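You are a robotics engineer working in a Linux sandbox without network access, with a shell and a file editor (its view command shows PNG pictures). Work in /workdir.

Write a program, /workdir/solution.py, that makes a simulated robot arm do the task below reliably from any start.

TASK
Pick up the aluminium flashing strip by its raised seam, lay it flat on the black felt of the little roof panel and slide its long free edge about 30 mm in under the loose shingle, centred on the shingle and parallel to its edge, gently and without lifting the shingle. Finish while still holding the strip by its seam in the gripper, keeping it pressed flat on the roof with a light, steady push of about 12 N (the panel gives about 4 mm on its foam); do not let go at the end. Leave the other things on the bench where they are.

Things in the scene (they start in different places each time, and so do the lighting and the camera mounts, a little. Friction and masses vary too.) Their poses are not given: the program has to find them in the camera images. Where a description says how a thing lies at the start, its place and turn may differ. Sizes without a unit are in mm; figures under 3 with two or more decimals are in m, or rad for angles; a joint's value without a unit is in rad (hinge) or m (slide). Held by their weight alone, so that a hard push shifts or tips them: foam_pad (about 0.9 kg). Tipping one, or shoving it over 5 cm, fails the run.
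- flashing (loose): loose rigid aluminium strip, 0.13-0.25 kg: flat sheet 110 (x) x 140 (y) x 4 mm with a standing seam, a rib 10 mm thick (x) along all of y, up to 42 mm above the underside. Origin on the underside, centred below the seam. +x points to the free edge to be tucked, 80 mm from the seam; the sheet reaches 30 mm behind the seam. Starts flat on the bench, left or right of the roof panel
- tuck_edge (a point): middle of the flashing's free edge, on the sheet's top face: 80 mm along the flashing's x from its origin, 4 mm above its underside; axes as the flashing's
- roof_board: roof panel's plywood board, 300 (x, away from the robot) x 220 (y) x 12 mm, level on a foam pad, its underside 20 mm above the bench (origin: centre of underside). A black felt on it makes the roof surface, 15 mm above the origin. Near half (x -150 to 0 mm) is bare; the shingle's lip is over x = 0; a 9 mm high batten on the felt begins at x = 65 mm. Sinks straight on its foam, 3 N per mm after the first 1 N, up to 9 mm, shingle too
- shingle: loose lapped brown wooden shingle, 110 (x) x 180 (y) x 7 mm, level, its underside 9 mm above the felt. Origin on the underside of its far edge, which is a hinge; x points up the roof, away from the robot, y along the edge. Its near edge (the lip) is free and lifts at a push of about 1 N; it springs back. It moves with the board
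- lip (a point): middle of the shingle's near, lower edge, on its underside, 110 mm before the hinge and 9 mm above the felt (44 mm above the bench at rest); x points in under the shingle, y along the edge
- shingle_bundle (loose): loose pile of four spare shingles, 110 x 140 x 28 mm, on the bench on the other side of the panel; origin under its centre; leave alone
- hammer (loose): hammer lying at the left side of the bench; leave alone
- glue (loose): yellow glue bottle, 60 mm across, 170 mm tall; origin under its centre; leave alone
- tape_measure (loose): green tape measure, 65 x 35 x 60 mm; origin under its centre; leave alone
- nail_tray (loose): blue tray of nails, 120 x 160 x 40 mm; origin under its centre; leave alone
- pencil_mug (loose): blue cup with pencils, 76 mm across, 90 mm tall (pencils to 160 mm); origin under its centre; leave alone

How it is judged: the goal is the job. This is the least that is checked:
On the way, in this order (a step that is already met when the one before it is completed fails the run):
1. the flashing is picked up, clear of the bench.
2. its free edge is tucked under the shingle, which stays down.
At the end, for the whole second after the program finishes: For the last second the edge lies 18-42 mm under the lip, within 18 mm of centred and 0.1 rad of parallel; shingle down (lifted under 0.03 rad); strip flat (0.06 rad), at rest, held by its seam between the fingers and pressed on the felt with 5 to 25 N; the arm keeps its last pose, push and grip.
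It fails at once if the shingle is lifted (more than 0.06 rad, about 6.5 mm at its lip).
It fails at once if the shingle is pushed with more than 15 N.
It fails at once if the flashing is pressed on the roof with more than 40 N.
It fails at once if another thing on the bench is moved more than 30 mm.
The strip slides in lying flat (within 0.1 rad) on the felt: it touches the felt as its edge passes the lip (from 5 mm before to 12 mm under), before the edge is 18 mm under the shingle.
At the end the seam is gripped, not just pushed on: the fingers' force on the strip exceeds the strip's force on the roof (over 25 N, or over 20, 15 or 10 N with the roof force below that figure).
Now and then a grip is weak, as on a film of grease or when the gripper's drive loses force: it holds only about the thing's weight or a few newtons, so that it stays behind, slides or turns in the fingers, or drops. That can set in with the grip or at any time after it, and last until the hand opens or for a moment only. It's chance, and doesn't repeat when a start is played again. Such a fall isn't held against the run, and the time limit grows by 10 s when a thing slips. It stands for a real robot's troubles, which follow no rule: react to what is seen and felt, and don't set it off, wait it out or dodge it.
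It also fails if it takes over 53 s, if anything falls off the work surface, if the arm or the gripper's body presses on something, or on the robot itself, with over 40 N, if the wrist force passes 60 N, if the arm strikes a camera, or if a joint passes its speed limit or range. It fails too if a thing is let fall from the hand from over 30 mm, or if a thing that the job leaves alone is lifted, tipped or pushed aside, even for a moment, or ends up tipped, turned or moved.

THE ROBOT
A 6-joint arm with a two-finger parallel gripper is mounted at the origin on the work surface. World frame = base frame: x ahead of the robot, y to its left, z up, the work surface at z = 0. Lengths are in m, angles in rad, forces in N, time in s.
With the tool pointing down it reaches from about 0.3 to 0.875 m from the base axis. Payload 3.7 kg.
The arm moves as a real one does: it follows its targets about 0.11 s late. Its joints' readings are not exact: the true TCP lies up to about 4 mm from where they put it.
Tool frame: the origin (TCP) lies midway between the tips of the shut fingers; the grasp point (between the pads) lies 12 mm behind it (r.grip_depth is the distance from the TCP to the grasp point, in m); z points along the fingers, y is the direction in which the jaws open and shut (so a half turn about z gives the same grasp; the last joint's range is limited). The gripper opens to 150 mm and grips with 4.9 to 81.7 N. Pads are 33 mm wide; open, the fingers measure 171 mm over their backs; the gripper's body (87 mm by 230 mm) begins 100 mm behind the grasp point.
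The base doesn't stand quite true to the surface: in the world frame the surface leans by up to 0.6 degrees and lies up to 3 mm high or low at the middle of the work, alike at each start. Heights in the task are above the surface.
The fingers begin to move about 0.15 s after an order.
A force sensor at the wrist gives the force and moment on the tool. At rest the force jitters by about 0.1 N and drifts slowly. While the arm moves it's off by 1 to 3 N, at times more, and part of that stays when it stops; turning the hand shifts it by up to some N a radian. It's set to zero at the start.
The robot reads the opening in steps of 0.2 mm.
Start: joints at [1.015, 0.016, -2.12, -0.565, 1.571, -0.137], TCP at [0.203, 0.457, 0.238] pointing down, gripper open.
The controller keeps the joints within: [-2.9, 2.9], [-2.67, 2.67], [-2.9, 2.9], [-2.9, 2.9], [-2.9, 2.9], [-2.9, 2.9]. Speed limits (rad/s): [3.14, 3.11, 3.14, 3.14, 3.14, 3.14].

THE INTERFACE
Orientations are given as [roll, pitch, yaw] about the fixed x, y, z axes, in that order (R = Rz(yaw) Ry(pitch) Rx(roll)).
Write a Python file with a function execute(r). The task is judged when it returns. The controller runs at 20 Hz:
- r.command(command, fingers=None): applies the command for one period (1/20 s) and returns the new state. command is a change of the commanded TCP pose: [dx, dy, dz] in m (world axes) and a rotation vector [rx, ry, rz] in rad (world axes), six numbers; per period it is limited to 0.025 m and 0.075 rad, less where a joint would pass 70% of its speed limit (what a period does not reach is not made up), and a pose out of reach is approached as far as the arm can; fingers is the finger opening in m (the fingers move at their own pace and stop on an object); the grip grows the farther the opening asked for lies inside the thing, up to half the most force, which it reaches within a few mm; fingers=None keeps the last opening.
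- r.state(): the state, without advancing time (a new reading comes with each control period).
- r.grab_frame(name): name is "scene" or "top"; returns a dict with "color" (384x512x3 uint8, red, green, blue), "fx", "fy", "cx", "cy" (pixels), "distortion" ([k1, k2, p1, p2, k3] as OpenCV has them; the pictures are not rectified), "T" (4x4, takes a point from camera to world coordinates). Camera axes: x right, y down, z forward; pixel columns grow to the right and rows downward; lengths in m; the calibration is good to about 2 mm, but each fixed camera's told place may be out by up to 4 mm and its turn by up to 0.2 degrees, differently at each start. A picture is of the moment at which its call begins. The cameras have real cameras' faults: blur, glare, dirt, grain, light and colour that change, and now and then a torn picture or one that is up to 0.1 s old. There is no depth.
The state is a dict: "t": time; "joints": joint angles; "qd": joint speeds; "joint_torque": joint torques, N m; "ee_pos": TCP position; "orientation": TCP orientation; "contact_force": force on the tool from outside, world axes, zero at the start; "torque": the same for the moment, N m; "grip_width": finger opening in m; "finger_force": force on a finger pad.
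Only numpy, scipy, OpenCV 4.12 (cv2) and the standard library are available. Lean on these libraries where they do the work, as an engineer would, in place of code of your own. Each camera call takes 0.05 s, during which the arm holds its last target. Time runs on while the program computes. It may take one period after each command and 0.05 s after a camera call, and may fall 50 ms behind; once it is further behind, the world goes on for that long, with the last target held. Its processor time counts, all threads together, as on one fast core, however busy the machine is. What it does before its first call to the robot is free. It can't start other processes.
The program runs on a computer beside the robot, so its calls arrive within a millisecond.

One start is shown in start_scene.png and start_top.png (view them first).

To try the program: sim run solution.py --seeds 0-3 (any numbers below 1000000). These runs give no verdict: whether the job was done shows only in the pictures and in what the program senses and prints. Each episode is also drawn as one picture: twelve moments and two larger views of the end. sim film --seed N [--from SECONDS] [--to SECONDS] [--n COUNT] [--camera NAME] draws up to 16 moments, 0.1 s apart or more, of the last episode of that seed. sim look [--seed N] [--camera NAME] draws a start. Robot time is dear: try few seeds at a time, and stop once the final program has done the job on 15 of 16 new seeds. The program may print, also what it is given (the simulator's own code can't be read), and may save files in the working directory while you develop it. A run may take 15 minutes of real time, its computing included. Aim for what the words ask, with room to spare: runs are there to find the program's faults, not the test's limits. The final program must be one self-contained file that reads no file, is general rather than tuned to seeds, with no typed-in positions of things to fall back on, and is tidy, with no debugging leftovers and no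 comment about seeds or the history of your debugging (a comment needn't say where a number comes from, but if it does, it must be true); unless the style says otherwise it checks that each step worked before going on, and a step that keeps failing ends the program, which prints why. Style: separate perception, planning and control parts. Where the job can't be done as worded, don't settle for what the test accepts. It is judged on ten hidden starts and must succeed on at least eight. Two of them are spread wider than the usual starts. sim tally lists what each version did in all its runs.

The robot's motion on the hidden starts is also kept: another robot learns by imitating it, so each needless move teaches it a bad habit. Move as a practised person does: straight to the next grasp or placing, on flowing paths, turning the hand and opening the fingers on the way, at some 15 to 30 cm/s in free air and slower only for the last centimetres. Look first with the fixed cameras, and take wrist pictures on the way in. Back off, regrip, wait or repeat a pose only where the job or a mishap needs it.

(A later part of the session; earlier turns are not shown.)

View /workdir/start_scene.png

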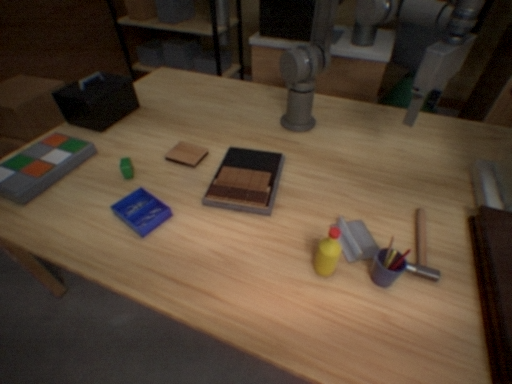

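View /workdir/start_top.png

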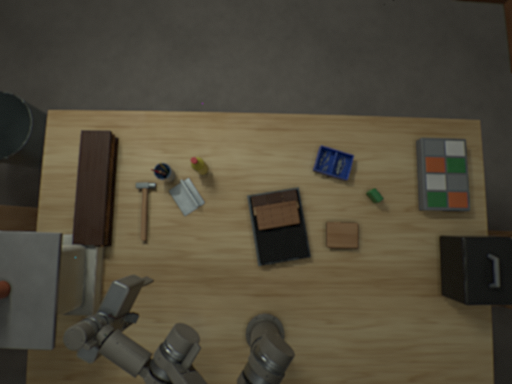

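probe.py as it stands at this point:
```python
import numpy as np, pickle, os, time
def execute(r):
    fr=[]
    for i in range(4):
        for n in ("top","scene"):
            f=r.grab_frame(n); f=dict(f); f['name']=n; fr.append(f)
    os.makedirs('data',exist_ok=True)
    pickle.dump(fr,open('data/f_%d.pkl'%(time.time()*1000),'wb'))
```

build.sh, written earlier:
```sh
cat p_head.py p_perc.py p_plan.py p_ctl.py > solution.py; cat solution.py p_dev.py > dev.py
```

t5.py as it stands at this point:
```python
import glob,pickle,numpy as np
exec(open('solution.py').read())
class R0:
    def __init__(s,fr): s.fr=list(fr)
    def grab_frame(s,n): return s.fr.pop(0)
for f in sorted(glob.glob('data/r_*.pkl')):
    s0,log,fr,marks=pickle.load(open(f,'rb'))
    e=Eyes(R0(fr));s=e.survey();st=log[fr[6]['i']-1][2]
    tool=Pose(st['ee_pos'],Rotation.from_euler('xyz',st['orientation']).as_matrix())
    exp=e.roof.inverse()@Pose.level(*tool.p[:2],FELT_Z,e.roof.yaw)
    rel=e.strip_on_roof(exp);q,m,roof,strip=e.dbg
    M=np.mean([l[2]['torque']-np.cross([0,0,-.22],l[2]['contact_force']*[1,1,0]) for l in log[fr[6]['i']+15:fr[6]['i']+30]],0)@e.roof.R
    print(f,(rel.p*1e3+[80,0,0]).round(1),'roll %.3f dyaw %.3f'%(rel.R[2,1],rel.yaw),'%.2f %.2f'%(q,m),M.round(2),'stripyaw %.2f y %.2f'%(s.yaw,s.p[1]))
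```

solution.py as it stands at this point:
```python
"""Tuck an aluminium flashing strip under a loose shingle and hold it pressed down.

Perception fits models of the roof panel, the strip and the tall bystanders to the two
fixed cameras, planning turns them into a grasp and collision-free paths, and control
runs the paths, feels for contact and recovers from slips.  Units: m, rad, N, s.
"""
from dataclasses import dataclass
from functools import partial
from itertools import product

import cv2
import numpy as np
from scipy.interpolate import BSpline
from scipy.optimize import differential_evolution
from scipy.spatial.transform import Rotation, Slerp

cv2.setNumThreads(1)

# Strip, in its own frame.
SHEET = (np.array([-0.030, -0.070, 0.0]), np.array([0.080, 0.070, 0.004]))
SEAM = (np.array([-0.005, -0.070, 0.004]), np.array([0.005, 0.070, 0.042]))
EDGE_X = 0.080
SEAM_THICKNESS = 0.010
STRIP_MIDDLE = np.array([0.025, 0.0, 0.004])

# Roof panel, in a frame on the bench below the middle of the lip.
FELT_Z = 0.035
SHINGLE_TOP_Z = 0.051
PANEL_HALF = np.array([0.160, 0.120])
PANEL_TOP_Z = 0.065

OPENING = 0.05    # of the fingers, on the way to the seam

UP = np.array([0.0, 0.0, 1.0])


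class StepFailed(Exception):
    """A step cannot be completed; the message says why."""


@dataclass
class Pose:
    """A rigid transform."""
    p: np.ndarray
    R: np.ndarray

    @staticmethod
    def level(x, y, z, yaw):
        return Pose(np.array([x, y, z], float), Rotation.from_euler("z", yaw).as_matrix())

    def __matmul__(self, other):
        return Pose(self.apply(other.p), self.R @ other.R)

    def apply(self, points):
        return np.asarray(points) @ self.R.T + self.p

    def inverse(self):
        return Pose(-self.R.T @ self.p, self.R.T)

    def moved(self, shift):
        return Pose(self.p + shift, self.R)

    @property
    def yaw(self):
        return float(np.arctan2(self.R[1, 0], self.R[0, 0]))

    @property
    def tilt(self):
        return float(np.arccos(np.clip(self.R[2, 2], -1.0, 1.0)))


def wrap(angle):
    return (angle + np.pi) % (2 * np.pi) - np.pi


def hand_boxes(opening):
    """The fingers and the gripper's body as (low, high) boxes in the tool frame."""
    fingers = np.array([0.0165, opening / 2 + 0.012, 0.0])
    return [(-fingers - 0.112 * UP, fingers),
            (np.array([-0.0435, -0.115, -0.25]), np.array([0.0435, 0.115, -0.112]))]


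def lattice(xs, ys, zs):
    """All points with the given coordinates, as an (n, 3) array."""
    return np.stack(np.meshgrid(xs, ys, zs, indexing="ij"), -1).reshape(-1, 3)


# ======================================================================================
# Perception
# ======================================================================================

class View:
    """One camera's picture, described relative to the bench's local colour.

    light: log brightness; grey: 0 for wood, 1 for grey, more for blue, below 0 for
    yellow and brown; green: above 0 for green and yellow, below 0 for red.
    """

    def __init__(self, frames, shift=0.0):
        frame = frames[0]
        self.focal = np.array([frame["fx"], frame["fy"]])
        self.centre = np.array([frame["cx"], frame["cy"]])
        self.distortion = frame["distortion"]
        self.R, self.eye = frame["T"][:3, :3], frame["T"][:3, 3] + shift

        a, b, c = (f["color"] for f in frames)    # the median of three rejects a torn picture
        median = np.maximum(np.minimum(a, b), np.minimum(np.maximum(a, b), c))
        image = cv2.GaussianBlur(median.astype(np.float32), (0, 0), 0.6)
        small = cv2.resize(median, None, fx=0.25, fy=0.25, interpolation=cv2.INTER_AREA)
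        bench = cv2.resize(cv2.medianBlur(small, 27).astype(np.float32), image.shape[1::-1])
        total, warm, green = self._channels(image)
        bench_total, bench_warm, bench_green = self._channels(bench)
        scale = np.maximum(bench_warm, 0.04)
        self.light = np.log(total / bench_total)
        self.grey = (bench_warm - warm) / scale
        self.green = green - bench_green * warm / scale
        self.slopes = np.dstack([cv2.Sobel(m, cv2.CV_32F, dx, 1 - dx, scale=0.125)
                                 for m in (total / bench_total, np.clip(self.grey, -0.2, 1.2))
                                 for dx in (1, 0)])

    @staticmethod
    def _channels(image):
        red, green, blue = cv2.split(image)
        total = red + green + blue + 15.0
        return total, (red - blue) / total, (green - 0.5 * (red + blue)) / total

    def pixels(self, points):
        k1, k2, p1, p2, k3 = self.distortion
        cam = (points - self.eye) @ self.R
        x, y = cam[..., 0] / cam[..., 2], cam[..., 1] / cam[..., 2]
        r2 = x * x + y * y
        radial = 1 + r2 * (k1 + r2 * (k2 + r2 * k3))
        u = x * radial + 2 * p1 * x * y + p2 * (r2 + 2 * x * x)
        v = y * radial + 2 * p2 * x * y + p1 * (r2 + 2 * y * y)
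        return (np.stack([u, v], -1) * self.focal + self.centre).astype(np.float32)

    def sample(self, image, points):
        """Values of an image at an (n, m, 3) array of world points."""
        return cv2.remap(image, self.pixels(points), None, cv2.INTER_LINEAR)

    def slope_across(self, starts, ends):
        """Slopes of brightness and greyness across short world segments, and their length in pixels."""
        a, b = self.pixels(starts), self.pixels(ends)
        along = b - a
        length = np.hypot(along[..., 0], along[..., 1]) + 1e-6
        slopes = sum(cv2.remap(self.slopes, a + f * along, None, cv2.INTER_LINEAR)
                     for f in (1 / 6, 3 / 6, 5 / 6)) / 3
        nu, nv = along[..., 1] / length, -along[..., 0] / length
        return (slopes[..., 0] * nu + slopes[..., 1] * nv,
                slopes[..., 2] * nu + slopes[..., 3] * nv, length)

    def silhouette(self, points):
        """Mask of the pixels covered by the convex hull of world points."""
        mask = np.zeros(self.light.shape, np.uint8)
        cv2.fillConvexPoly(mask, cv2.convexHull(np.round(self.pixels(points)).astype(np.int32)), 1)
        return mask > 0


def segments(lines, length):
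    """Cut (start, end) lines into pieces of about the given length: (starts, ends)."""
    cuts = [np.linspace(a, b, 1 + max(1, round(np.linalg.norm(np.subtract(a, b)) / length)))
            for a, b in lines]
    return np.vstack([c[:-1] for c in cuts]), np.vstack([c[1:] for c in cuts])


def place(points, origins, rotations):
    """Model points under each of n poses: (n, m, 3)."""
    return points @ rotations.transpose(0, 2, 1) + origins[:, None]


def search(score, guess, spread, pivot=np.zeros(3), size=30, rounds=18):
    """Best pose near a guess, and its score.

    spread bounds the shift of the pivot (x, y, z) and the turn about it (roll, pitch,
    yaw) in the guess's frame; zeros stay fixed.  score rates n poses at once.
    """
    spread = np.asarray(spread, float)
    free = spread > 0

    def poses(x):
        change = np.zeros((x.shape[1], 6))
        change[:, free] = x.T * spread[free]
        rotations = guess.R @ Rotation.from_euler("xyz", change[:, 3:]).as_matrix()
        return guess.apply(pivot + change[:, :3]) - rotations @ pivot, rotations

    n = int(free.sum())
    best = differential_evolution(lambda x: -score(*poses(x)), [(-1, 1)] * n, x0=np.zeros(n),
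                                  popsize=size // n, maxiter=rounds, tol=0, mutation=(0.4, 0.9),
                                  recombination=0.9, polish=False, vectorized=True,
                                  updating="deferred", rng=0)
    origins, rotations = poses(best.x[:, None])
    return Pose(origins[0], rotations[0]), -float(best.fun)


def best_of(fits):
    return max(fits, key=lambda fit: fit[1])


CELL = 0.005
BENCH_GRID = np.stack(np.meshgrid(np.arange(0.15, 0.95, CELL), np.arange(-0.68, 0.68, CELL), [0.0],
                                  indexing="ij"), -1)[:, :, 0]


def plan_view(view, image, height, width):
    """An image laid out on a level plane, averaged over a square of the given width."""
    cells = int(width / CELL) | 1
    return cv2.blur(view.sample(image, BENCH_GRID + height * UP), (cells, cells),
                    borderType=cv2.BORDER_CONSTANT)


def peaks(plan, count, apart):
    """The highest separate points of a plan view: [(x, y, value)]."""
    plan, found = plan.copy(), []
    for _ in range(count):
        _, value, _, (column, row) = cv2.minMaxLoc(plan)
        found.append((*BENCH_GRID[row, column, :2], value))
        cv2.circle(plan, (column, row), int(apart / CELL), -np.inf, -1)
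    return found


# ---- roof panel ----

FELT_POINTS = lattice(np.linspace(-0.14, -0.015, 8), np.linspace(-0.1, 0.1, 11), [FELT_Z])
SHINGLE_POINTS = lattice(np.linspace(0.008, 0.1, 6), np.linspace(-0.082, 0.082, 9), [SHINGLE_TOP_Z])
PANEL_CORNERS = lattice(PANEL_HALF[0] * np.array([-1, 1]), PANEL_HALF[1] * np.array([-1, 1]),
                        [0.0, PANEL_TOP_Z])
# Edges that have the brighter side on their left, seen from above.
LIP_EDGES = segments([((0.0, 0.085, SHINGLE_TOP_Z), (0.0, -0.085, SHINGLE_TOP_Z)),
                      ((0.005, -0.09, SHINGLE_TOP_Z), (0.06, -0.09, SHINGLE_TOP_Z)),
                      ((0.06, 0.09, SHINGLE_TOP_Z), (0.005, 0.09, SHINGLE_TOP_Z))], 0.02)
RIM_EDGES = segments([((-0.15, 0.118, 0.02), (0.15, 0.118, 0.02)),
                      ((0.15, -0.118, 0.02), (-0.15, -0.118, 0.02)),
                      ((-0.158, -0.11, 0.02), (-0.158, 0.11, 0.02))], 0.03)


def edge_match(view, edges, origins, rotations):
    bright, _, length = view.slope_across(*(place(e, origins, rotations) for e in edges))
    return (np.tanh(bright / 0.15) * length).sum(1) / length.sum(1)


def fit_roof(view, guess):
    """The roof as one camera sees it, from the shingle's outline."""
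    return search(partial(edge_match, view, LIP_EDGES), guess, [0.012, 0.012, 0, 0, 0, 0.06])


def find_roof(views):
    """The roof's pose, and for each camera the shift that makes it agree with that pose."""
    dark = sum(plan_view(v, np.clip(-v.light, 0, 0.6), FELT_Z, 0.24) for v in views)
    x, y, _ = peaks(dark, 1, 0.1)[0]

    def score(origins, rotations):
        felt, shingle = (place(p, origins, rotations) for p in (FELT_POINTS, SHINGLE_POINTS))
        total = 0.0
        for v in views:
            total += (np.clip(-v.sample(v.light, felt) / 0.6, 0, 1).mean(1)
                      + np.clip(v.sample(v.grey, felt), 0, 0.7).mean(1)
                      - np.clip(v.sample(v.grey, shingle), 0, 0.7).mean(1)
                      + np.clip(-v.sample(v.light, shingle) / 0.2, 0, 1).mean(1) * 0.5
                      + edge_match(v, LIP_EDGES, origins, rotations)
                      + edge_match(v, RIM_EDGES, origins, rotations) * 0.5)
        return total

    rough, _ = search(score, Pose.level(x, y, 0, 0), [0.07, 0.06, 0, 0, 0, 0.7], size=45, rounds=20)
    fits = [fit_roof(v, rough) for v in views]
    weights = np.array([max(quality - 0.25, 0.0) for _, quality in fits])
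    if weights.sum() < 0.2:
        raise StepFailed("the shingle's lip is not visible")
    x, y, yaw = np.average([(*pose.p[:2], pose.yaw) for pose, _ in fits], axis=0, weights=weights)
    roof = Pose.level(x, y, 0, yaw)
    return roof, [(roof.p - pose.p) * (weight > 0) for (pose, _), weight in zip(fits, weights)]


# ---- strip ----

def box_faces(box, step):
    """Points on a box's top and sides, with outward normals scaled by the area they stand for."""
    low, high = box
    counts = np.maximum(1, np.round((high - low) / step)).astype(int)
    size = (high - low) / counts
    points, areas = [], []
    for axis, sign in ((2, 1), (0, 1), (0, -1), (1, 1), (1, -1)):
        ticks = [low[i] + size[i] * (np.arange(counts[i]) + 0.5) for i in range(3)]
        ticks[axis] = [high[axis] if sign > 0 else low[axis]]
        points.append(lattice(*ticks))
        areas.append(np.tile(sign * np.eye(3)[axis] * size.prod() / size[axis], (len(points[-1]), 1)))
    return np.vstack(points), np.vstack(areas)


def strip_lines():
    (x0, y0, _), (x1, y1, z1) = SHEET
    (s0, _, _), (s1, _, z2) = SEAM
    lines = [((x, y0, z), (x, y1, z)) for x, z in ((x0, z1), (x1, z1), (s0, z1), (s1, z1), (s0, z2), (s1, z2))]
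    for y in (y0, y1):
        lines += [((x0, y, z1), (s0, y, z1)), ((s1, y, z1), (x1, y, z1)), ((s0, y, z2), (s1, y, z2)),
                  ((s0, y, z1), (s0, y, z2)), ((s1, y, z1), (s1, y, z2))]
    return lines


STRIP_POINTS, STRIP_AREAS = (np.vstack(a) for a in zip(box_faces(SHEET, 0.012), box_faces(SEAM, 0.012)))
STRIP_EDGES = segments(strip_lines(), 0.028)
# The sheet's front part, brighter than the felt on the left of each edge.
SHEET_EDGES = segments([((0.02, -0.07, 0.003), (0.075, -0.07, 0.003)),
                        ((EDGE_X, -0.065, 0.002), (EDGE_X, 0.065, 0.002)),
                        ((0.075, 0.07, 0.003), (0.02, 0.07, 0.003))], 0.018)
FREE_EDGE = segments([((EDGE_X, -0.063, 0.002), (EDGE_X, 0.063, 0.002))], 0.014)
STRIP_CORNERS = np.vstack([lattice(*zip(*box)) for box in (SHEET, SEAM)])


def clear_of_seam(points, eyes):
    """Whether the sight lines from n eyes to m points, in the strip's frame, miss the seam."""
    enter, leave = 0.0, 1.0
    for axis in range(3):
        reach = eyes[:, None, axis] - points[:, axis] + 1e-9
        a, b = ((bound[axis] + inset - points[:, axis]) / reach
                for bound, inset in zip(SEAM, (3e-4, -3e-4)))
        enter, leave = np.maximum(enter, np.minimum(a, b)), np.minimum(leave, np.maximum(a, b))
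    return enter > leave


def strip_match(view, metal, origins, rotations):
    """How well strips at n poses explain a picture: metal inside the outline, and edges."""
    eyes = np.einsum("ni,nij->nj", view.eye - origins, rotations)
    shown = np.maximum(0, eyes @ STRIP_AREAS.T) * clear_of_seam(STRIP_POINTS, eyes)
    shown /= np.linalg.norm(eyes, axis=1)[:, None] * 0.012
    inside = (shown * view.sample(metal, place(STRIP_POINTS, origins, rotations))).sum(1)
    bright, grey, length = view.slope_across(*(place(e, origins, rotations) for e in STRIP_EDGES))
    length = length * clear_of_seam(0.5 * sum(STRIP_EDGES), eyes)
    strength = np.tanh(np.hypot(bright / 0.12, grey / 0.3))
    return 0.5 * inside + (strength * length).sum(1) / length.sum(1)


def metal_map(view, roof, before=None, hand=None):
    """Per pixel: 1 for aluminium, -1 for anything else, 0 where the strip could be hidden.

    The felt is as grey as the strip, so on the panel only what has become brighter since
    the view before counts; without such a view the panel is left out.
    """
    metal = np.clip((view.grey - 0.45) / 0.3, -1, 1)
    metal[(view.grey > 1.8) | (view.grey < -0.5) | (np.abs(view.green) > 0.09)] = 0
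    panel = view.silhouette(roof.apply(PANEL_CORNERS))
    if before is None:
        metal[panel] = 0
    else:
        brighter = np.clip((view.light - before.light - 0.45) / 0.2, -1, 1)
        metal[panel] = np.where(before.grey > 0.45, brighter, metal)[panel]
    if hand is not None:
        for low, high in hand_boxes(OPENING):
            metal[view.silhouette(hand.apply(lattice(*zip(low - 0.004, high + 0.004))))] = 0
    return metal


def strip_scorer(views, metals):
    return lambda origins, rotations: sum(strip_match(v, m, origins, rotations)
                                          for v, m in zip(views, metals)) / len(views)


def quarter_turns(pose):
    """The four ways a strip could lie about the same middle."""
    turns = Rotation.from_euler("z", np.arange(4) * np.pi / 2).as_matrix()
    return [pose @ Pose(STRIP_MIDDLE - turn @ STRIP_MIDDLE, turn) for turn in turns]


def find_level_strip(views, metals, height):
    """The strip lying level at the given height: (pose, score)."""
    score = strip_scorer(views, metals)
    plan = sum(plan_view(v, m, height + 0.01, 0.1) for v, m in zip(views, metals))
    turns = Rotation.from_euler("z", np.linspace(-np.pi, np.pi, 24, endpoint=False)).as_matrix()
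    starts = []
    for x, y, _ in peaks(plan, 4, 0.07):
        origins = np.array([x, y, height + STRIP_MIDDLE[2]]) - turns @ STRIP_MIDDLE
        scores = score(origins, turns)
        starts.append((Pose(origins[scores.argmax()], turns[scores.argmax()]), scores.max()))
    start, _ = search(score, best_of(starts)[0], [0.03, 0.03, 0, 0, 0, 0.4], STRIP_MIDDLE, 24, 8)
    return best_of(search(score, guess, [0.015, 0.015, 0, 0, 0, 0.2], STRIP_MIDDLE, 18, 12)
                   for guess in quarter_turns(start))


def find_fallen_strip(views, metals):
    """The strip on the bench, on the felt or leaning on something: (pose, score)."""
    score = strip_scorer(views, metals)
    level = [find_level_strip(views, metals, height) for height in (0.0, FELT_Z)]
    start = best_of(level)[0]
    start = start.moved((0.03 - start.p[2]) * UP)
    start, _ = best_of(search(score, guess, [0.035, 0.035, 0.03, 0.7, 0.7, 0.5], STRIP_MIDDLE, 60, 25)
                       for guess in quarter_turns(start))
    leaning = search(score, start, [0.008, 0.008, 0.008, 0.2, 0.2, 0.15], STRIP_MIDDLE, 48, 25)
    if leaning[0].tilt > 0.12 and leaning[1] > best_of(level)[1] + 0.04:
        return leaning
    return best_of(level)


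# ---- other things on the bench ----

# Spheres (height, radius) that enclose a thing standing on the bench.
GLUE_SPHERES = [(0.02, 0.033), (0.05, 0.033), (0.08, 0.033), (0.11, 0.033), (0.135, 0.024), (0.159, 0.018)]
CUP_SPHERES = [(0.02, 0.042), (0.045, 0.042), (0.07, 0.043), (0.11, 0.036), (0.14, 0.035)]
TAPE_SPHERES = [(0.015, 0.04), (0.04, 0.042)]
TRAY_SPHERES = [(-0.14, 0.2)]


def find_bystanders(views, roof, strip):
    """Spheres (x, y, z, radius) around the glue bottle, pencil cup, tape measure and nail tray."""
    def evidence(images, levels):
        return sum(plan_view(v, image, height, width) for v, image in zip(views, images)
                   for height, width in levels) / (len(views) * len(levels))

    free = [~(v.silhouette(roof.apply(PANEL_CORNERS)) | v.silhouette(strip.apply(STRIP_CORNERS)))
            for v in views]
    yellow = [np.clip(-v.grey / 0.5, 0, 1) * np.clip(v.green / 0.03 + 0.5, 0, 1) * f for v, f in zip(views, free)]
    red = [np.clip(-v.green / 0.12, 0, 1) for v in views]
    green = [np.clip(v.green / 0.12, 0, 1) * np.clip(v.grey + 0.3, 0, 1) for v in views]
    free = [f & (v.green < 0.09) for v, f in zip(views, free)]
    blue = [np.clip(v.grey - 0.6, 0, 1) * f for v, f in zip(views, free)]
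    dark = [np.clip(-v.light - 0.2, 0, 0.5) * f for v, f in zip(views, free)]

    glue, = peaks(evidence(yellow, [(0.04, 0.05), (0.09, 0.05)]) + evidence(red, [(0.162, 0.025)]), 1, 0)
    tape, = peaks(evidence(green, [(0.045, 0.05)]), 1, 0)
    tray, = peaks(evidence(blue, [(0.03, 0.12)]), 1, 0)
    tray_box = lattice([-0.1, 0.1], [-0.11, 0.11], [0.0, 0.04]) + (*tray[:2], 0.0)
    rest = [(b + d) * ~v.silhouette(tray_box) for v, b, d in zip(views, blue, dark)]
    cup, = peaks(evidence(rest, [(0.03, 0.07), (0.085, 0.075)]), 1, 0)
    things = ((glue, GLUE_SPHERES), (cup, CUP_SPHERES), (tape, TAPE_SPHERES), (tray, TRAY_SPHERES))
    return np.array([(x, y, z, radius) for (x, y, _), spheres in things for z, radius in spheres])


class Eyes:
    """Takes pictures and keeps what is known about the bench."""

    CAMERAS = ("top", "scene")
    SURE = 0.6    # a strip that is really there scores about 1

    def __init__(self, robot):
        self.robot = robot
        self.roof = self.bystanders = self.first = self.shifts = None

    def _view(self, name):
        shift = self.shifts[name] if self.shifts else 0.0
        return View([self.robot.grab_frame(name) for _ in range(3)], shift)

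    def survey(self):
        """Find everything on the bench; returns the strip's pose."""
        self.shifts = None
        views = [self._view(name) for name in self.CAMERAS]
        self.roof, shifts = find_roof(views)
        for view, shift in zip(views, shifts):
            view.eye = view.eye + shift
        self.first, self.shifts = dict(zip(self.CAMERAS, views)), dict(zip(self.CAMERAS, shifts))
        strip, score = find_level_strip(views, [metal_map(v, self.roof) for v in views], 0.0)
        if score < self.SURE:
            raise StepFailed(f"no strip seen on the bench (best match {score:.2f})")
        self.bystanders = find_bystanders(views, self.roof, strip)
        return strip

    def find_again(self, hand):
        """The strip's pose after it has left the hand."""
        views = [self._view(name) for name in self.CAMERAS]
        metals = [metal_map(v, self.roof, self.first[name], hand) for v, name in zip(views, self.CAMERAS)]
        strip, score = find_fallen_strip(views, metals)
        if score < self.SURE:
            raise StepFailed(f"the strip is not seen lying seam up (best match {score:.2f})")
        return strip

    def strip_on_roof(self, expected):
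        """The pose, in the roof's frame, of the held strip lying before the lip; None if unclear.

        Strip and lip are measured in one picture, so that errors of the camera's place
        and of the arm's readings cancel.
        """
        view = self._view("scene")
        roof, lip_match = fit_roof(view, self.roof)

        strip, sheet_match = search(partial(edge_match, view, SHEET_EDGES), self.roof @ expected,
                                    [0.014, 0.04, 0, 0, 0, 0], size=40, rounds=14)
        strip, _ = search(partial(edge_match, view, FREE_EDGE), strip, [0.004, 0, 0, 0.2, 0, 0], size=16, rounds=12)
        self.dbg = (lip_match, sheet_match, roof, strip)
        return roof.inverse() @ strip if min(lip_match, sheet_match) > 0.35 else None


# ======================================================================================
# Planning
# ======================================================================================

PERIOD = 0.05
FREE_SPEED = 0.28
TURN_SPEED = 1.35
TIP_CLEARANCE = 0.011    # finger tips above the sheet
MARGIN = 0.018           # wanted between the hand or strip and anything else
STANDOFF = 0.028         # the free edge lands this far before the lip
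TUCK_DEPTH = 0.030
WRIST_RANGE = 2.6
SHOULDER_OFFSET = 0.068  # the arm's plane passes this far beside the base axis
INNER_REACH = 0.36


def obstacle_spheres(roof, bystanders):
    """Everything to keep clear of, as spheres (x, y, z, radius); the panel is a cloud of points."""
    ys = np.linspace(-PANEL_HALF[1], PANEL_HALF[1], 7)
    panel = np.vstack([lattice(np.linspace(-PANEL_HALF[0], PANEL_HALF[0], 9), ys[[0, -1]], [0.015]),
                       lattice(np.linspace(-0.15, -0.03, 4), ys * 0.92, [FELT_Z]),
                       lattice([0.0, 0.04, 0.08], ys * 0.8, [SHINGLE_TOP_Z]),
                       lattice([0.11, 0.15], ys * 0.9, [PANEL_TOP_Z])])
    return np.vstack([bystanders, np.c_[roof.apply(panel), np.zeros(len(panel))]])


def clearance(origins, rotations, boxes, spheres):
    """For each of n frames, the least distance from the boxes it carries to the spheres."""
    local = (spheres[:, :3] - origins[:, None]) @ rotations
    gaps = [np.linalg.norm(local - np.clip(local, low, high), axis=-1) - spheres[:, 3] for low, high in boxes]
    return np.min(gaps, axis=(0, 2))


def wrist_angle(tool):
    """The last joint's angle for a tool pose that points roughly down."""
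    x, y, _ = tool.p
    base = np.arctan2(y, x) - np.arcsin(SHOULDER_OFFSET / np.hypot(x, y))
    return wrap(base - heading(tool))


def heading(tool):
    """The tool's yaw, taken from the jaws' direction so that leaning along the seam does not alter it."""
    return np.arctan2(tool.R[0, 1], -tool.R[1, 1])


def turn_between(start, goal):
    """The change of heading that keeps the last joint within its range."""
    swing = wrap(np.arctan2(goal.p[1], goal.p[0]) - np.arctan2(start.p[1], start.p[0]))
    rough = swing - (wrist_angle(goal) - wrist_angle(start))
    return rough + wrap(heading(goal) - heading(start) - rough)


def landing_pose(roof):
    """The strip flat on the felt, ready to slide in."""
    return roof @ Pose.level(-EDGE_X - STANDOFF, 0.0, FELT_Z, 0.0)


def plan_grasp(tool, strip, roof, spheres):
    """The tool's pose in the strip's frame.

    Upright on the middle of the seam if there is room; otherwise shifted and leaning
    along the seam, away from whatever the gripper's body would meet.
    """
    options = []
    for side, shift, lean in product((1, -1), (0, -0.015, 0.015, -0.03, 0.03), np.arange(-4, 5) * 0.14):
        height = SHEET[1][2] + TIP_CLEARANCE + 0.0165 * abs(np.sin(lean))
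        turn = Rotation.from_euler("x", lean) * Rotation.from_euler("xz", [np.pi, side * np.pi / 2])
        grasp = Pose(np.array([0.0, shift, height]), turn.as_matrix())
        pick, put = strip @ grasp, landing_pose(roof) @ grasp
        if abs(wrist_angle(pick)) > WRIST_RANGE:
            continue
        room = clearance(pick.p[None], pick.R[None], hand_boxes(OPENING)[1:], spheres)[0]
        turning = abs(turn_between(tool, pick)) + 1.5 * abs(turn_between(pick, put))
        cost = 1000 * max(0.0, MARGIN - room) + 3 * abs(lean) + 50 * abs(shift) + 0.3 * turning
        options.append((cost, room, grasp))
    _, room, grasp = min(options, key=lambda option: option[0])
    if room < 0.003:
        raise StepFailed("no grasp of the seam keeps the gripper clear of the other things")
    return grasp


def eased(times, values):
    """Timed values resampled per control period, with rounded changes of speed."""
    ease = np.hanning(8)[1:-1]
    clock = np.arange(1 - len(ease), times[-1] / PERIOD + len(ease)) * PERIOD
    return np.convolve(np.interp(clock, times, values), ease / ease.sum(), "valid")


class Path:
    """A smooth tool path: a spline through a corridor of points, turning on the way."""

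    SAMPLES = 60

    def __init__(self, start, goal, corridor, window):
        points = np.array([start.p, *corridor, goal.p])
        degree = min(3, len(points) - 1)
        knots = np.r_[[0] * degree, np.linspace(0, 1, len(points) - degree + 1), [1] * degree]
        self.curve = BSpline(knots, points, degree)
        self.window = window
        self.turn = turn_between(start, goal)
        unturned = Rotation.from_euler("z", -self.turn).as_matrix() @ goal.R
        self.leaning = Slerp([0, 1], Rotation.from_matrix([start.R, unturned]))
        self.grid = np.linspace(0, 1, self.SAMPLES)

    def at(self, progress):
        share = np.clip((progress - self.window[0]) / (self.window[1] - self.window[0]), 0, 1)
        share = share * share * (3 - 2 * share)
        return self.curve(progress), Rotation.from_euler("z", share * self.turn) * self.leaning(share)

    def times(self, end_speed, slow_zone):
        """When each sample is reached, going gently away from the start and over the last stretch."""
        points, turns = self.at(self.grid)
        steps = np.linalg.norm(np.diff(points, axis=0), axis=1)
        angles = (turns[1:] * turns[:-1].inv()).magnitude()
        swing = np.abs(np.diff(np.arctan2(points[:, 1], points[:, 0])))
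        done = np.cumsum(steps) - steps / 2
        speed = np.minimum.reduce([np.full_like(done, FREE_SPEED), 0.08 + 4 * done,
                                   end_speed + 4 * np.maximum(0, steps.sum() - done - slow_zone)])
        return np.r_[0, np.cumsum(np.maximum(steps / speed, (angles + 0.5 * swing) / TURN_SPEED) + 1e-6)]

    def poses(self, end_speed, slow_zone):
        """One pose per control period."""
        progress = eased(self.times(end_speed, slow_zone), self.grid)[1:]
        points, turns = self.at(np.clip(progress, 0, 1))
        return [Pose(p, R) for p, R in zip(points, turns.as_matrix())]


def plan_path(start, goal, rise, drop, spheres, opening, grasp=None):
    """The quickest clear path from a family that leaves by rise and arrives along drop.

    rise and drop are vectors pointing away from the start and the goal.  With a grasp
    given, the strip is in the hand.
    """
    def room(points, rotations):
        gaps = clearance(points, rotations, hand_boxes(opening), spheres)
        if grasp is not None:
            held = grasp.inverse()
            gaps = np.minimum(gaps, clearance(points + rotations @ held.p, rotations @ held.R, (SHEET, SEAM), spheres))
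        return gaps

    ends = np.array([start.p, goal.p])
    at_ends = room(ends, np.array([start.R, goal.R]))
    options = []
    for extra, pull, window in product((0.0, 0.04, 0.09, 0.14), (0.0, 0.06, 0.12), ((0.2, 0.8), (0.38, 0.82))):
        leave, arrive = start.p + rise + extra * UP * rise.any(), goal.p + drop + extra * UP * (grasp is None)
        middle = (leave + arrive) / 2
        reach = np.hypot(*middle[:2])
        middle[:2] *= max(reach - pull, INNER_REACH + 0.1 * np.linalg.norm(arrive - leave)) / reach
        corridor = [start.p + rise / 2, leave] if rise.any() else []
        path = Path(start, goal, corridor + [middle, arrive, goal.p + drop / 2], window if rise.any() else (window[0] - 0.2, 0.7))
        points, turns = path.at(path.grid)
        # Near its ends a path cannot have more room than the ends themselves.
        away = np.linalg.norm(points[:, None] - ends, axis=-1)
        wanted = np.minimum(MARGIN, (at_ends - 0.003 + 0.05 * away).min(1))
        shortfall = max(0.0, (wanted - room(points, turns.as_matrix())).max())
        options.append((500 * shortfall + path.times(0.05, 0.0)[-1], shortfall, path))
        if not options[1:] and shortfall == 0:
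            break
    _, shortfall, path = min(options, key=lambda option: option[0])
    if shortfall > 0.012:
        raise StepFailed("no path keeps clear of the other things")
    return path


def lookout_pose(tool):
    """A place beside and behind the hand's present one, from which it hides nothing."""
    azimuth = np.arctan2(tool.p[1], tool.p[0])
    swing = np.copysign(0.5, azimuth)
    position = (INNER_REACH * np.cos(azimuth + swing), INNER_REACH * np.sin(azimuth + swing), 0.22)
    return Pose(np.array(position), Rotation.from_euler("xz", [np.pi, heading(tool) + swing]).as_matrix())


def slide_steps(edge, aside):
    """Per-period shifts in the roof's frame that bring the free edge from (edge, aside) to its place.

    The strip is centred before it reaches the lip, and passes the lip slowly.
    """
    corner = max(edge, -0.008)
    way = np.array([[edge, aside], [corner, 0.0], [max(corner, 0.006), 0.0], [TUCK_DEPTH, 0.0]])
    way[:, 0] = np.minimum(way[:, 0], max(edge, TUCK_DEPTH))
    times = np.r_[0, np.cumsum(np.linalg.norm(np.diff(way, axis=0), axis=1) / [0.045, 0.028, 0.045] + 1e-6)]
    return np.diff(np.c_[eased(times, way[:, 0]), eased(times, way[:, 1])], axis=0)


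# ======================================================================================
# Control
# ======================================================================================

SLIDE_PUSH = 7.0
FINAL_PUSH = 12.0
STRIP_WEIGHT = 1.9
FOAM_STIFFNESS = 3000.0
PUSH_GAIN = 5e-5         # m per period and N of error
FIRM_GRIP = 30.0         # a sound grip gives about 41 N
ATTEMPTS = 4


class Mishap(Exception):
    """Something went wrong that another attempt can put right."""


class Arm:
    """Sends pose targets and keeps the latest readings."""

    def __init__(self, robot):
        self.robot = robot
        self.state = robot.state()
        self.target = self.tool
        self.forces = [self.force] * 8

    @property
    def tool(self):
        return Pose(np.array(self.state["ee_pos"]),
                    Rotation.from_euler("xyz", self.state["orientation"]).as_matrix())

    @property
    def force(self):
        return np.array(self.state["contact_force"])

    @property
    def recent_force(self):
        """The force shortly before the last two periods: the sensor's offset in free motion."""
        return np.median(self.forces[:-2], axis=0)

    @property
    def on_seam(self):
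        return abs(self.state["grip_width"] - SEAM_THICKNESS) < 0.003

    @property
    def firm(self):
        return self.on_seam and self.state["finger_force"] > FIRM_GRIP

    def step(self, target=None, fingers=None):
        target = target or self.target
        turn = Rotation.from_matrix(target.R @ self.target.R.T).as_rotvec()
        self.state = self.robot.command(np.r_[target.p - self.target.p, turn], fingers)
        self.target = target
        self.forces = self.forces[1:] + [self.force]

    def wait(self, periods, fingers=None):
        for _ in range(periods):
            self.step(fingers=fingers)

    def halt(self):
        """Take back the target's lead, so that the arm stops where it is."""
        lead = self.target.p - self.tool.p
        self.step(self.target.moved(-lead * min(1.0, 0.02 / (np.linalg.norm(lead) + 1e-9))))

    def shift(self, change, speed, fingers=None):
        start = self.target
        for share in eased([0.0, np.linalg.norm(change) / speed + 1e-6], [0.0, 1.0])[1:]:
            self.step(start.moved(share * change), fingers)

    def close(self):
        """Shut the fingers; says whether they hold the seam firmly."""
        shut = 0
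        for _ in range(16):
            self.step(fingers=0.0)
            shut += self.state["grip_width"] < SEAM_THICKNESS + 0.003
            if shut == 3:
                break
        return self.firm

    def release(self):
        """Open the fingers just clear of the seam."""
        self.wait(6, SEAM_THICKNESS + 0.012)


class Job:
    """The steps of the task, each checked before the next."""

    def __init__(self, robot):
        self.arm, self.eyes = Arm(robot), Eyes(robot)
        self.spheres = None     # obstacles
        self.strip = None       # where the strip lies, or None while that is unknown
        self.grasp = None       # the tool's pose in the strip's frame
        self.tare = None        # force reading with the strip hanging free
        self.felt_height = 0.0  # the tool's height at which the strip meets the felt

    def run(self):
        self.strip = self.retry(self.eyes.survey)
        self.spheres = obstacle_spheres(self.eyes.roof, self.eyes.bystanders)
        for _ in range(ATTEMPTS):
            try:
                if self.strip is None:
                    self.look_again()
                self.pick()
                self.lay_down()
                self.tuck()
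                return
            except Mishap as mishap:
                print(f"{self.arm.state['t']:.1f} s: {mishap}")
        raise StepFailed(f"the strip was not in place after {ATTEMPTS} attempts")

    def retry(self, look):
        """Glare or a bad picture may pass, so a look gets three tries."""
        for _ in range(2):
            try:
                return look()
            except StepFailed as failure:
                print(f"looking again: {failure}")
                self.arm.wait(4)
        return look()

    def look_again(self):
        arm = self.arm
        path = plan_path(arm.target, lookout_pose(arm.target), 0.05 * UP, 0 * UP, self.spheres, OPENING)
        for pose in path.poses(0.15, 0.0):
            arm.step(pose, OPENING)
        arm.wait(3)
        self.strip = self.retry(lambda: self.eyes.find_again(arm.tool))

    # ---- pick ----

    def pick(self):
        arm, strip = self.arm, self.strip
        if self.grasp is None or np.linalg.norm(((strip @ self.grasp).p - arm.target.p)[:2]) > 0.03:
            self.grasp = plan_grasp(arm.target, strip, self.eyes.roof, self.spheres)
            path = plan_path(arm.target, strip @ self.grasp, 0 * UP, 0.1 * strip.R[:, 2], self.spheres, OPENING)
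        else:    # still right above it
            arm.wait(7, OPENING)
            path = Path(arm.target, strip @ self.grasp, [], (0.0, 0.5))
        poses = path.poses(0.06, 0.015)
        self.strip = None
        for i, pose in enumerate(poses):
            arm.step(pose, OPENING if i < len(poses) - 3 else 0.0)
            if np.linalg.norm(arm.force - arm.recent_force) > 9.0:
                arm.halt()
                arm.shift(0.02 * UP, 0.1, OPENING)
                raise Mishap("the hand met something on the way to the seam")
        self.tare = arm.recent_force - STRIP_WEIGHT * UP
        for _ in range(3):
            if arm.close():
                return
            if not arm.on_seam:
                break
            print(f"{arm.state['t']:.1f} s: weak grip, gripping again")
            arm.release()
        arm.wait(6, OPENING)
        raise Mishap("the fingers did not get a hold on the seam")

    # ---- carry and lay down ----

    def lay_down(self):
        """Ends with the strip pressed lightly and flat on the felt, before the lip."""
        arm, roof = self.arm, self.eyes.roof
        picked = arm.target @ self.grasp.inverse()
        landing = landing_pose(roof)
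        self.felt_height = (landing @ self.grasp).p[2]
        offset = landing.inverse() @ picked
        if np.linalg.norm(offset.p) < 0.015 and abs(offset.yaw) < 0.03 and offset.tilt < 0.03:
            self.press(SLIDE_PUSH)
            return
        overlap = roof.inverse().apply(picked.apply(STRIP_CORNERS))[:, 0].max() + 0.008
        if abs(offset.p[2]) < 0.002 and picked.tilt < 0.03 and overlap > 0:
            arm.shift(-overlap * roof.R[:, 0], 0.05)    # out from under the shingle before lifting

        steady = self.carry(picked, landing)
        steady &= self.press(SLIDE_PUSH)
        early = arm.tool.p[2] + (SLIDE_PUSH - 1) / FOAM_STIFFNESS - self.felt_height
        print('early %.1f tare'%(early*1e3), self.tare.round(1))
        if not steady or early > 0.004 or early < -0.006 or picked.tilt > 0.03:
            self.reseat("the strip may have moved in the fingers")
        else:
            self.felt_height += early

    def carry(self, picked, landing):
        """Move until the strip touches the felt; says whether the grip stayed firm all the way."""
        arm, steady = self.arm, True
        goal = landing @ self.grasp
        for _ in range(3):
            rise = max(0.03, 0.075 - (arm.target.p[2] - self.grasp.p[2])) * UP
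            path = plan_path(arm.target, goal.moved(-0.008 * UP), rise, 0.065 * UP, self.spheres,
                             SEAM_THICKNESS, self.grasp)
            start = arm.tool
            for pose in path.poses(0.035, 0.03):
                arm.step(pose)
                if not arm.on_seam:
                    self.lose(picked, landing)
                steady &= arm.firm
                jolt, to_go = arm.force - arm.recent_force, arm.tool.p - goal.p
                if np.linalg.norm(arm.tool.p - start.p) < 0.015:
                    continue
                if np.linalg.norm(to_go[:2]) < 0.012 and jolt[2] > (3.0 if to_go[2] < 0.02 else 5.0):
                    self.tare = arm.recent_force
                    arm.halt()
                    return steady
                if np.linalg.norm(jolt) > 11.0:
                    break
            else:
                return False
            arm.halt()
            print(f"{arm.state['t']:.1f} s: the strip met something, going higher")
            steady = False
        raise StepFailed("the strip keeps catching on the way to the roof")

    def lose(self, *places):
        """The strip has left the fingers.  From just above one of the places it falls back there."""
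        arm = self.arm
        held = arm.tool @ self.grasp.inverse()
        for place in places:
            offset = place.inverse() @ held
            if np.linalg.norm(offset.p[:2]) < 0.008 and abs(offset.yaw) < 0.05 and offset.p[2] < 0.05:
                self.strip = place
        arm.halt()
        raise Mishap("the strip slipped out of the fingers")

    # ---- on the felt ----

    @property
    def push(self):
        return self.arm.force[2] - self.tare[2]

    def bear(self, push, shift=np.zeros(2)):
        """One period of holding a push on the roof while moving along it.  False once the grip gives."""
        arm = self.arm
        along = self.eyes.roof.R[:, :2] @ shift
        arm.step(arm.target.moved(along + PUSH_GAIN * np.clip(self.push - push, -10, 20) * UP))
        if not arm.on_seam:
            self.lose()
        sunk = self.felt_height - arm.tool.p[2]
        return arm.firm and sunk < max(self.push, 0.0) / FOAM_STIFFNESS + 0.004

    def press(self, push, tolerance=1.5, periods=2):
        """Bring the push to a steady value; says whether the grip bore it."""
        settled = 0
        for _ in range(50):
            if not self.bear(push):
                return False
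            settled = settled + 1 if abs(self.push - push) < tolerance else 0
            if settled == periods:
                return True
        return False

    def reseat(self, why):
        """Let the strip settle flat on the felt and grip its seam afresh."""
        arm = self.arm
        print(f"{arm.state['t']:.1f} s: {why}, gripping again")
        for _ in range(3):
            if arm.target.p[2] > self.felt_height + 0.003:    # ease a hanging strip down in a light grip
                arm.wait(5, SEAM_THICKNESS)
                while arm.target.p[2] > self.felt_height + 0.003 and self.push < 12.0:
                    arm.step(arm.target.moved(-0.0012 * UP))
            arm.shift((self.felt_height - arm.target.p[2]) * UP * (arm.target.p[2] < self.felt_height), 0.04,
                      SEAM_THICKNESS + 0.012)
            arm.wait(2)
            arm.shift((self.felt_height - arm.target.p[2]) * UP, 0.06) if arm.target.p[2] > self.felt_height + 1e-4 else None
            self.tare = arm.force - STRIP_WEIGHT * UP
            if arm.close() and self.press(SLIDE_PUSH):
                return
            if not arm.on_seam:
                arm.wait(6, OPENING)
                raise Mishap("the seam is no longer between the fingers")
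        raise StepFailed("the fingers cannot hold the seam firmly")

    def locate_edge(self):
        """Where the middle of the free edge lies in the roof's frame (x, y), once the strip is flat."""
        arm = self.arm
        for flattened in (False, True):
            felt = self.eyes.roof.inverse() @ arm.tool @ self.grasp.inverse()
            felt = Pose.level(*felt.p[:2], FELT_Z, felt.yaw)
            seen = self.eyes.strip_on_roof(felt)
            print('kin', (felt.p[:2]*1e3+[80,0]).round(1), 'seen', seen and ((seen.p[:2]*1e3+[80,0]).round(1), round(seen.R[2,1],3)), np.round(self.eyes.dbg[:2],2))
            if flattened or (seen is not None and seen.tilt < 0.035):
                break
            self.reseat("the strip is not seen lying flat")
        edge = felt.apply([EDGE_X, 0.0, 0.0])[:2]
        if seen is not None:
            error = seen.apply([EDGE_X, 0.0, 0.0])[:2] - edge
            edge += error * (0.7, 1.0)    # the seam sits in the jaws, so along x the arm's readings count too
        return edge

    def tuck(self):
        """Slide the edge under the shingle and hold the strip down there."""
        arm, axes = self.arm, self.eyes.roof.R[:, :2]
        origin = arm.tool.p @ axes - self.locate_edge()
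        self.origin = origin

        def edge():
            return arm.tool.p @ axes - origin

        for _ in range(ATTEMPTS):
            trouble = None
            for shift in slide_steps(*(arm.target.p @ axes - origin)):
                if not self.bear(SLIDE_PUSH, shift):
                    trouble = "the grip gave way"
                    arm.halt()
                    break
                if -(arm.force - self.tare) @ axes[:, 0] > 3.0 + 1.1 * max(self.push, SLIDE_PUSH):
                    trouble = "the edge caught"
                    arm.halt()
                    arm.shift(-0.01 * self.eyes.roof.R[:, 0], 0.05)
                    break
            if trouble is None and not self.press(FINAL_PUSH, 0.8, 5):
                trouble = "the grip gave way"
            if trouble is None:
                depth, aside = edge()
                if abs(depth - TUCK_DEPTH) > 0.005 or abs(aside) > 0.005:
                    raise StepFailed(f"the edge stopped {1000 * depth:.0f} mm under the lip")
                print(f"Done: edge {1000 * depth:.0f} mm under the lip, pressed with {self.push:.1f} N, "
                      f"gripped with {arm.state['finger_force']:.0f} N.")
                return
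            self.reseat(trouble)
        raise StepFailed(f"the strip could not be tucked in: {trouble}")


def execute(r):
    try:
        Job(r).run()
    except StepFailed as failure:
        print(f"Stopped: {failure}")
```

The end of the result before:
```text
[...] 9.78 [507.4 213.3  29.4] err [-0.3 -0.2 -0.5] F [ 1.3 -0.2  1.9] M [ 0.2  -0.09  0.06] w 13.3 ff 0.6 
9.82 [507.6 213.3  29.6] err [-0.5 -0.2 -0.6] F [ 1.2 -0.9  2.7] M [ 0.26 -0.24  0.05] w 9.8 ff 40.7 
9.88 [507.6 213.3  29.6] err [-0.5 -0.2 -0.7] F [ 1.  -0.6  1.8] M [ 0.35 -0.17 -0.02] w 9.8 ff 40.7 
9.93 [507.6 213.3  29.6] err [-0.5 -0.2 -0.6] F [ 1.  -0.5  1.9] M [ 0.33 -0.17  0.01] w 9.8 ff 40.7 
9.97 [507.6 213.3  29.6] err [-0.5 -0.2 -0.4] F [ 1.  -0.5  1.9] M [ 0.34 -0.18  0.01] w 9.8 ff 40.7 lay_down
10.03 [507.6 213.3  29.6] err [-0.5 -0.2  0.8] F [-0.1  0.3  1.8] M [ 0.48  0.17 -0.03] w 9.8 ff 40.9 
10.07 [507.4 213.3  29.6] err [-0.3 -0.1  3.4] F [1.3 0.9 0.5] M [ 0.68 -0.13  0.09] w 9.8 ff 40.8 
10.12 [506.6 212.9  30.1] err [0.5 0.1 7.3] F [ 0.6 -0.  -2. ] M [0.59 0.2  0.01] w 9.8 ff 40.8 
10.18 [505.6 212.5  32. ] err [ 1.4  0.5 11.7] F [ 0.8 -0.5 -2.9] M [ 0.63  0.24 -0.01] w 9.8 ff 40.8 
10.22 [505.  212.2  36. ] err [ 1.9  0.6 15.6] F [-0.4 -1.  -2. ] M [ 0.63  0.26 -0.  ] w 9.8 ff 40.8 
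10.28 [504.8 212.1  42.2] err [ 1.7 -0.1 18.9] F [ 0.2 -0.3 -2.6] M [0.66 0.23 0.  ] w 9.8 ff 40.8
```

```bash
cd /workdir; python3 - <<'E'
import re
s=open('p_ctl.py').read()
i=s.index('        for _ in range(3):\n            if arm.target.p[2] > self.felt_height + 0.003:'); j=s.index('            self.tare = arm.force - STRIP')
s=s[:i]+'''        for _ in range(3):
            if arm.tool.p[2] > self.felt_height + 0.006:    # ease a hanging strip down in a light grip
                arm.wait(4, SEAM_THICKNESS)
                while arm.tool.p[2] > self.felt_height + 0.006 and self.push < 10.0:
                    arm.step(arm.target.moved(-0.0012 * UP))
            arm.release()    # before rising, or the strip would lift the shingle
            arm.shift((self.felt_height - arm.target.p[2]) * UP, 0.06)
'''+s[j:]
s=s.replace('''        self.wait(6, SEAM_THICKNESS + 0.012)''','''        self.wait(5, SEAM_THICKNESS + 0.012)''')
s=s.replace('''offset.p[:2]) < 0.008 and abs(offset.yaw) < 0.05 and offset.p[2] < 0.05:
                self.strip = place
        arm.halt()
''','''offset.p[:2]) < 0.012 and abs(offset.yaw) < 0.1 and offset.p[2] < 0.055:
                self.strip = place
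''')
s=s.replace('''np.linalg.norm(((strip @ self.grasp).p - arm.target.p)[:2]) > 0.03:''','''np.linalg.norm(((strip @ self.grasp).p - arm.target.p)[:2]) > 0.05:''')
s=s.replace('''            arm.wait(7, OPENING)
            path = Path''','''            arm.wait(6, OPENING)
            path = Path''')
s=s.replace("slide_steps(*(arm.target.p @ axes - origin))","slide_steps(*edge())").replace("        self.origin = origin\n","")
s=re.sub(r"\n *print\('(early|kin).*","",s)
open('p_ctl.py','w').write(s)

s=open('p_perc.py').read()
s=s.replace("        self.dbg = (lip_match, sheet_match, roof, strip)\n","")
i=s.index('# Spheres (height'); j=s.index('def find_bystanders')
s=s[:i]+'''# Spheres (x, y, z, radius) that enclose a thing standing at the origin.
GLUE_SPHERES = [(0, 0, z, 0.033) for z in (0.02, 0.05, 0.08, 0.11)] + [(0, 0, 0.135, 0.024), (0, 0, 0.159, 0.018)]
CUP_SPHERES = [(0, 0, z, 0.043) for z in (0.02, 0.045, 0.07)] + [(0, 0, z, 0.035) for z in (0.11, 0.14)]
TAPE_SPHERES = [(0, 0, 0.015, 0.04), (0, 0, 0.04, 0.042)]
TRAY_SPHERES = [(x, y, 0.015, 0.03) for x in (-0.045, 0, 0.045) for y in (-0.06, -0.02, 0.02, 0.06)]


'''+s[j:]
s=s.replace("np.array([(x, y, z, radius) for (x, y, _), spheres in things for z, radius in spheres])","np.vstack([np.add(spheres, (x, y, 0, 0)) for (x, y, _), spheres in things])")
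open('p_perc.py','w').write(s)

s=open('p_plan.py').read()
s=s.replace("product((1, -1), (0, -0.015, 0.015, -0.03, 0.03), np.arange(-4, 5) * 0.14)","product((1, -1), np.arange(-3, 4) * 0.015, np.arange(-5, 6) * 0.14)")
s=s.replace("> WRIST_RANGE:","> WRIST_RANGE - 0.5 * abs(lean):")
open('p_plan.py','w').write(s)

s=open('p_dev.py').read()
s=s.replace("    try:\n        j.run()","""    sor=j.eyes.strip_on_roof
    def sor2(exp):
        o=sor(exp); print('kin',(exp.p[:2]*1e3+[80,0]).round(1),'seen',o and ((o.p[:2]*1e3+[80,0]).round(1).tolist(),'%.3f'%o.R[2,1]),'h %.1f'%(j.felt_height*1e3-35-j.grasp.p[2]*1e3)); return o
    j.eyes.strip_on_roof=sor2
    try:
        j.run()""")
open('p_dev.py','w').write(s)
E
sh build.sh
cat > t6.py <<'E'
import pickle,glob,numpy as np
exec(open('solution.py').read())
for f in sorted(glob.glob('data/r_*.pkl')):
    s0,log,fr,marks=pickle.load(open(f,'rb'))
    e=[wrap(l[2]['joints'][5]-wrist_angle(Pose(l[2]['ee_pos'],Rotation.from_euler('xyz',l[2]['orientation']).as_matrix()))) for l in log]
    J=np.array([l[2]['joints'] for l in log]);print(f,'%.2f'%np.abs(e).max(),np.abs(J).max(0).round(2))
rng=np.random.default_rng(0)
tool=Pose(np.array([.2032,.4566,.2383]),Rotation.from_euler('xyz',[np.pi,0,1.152]).as_matrix())
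import collections,time;cnt=collections.Counter();tm=0
for n in range(3000):
    roof=Pose.level(rng.uniform(.42,.66),rng.uniform(-.12,.12),0,rng.uniform(-.35,.35))
    s=Pose.level(rng.uniform(.33,.68),rng.uniform(.15,.52)*rng.choice([1,1,1,-1]),0,rng.uniform(-np.pi,np.pi))
    P=[(rng.uniform(.66,.8),rng.uniform(.23,.37)),(rng.uniform(.6,.75),rng.uniform(.37,.47)),(rng.uniform(.53,.66),rng.uniform(-.6,-.42)),(rng.uniform(.66,.8),rng.uniform(-.42,-.23))]
    by=np.vstack([np.add(S,(*p,0,0)) for p,S in zip(P,(GLUE_SPHERES,CUP_SPHERES,TAPE_SPHERES,TRAY_SPHERES))])
    sp=obstacle_spheres(roof,by)
    if clearance(s.p[None],s.R[None],(SHEET,SEAM),sp)[0]<.02 or np.hypot(*(np.subtract(P[0],P[1])))<.085 or np.abs(roof.inverse().apply(s.p)[1])<.15: continue
    if clearance(roof.p[None],roof.R[None],[(np.r_[-PANEL_HALF,0],np.r_[PANEL_HALF,.06])],by)[0]<.01: continue
    cnt['n']+=1;t0=time.process_time()
    try:
        g=plan_grasp(tool,s,roof,sp);st='appr';a=plan_path(tool,s@g,0*UP,.1*UP,sp,OPENING);st='carry'
        c=plan_path(s@g,(landing_pose(roof)@g).moved(-.008*UP),.075*UP,.065*UP,sp,.01,g);tm=max(tm,time.process_time()-t0)
        A=a.poses(.06,.015)+c.poses(.035,.03)
        m=clearance(np.array([p.p for p in A]),np.array([p.R for p in A]),hand_boxes(.05),by).min()
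        cnt['lean']+=g.R[2,2]>-.999; cnt['tight']+=m<.01; cnt['neg']+=m<.003; cnt['q6']+=max(abs(wrist_angle(p)) for p in A)>2.65
        cnt['high']+=max(p.p[2] for p in c.poses(.035,.03))>.14
    except StepFailed as e: cnt[str(e)[:8]+st]+=1
    if cnt['n']>=500:break
print(cnt,tm)
E
OMP_NUM_THREADS=1 OPENBLAS_NUM_THREADS=1 python3 t6.py
sed -i 's/range(4)/range(3)/; s#data/f_#data/g_#' probe.py; sim run probe.py --seeds 100-139 | grep -c ran
```

```text
data/r_1300.pkl 0.00 [1.07 0.66 2.47 1.38 1.57 1.75]
data/r_1349.pkl 0.00 [1.02 0.73 2.48 1.34 1.57 1.24]
data/r_3590.pkl 0.15 [1.02 0.55 2.59 1.5  1.8  2.38]
data/r_3598.pkl 0.00 [1.02 0.72 2.47 1.34 1.57 1.52]
data/r_5104.pkl 0.26 [1.07 0.67 2.51 1.41 1.88 1.68]
data/r_5882.pkl 0.19 [1.02 0.6  2.59 1.62 1.57 2.12]
data/r_6301.pkl 0.00 [1.02 0.67 2.43 1.31 1.57 1.48]
data/r_7688.pkl 0.00 [1.02 0.67 2.81 1.68 1.57 1.72]
data/r_7776.pkl 0.00 [1.02 0.81 2.53 1.43 1.57 1.49]
data/r_8040.pkl 0.24 [1.02 0.78 2.59 1.49 1.57 1.56]
data/r_8364.pkl 0.39 [1.02 0.92 2.45 0.8  2.04 1.09]
data/r_8818.pkl 0.00 [1.02 0.61 2.49 1.4  1.57 1.57]
Counter({'n': 500, 'lean': np.int64(42), 'no path carry': 3, 'high': np.int64(2), 'tight': np.int64(0), 'neg': np.int64(0), 'q6': np.int64(0)}) 0.06434482500000005
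40
```

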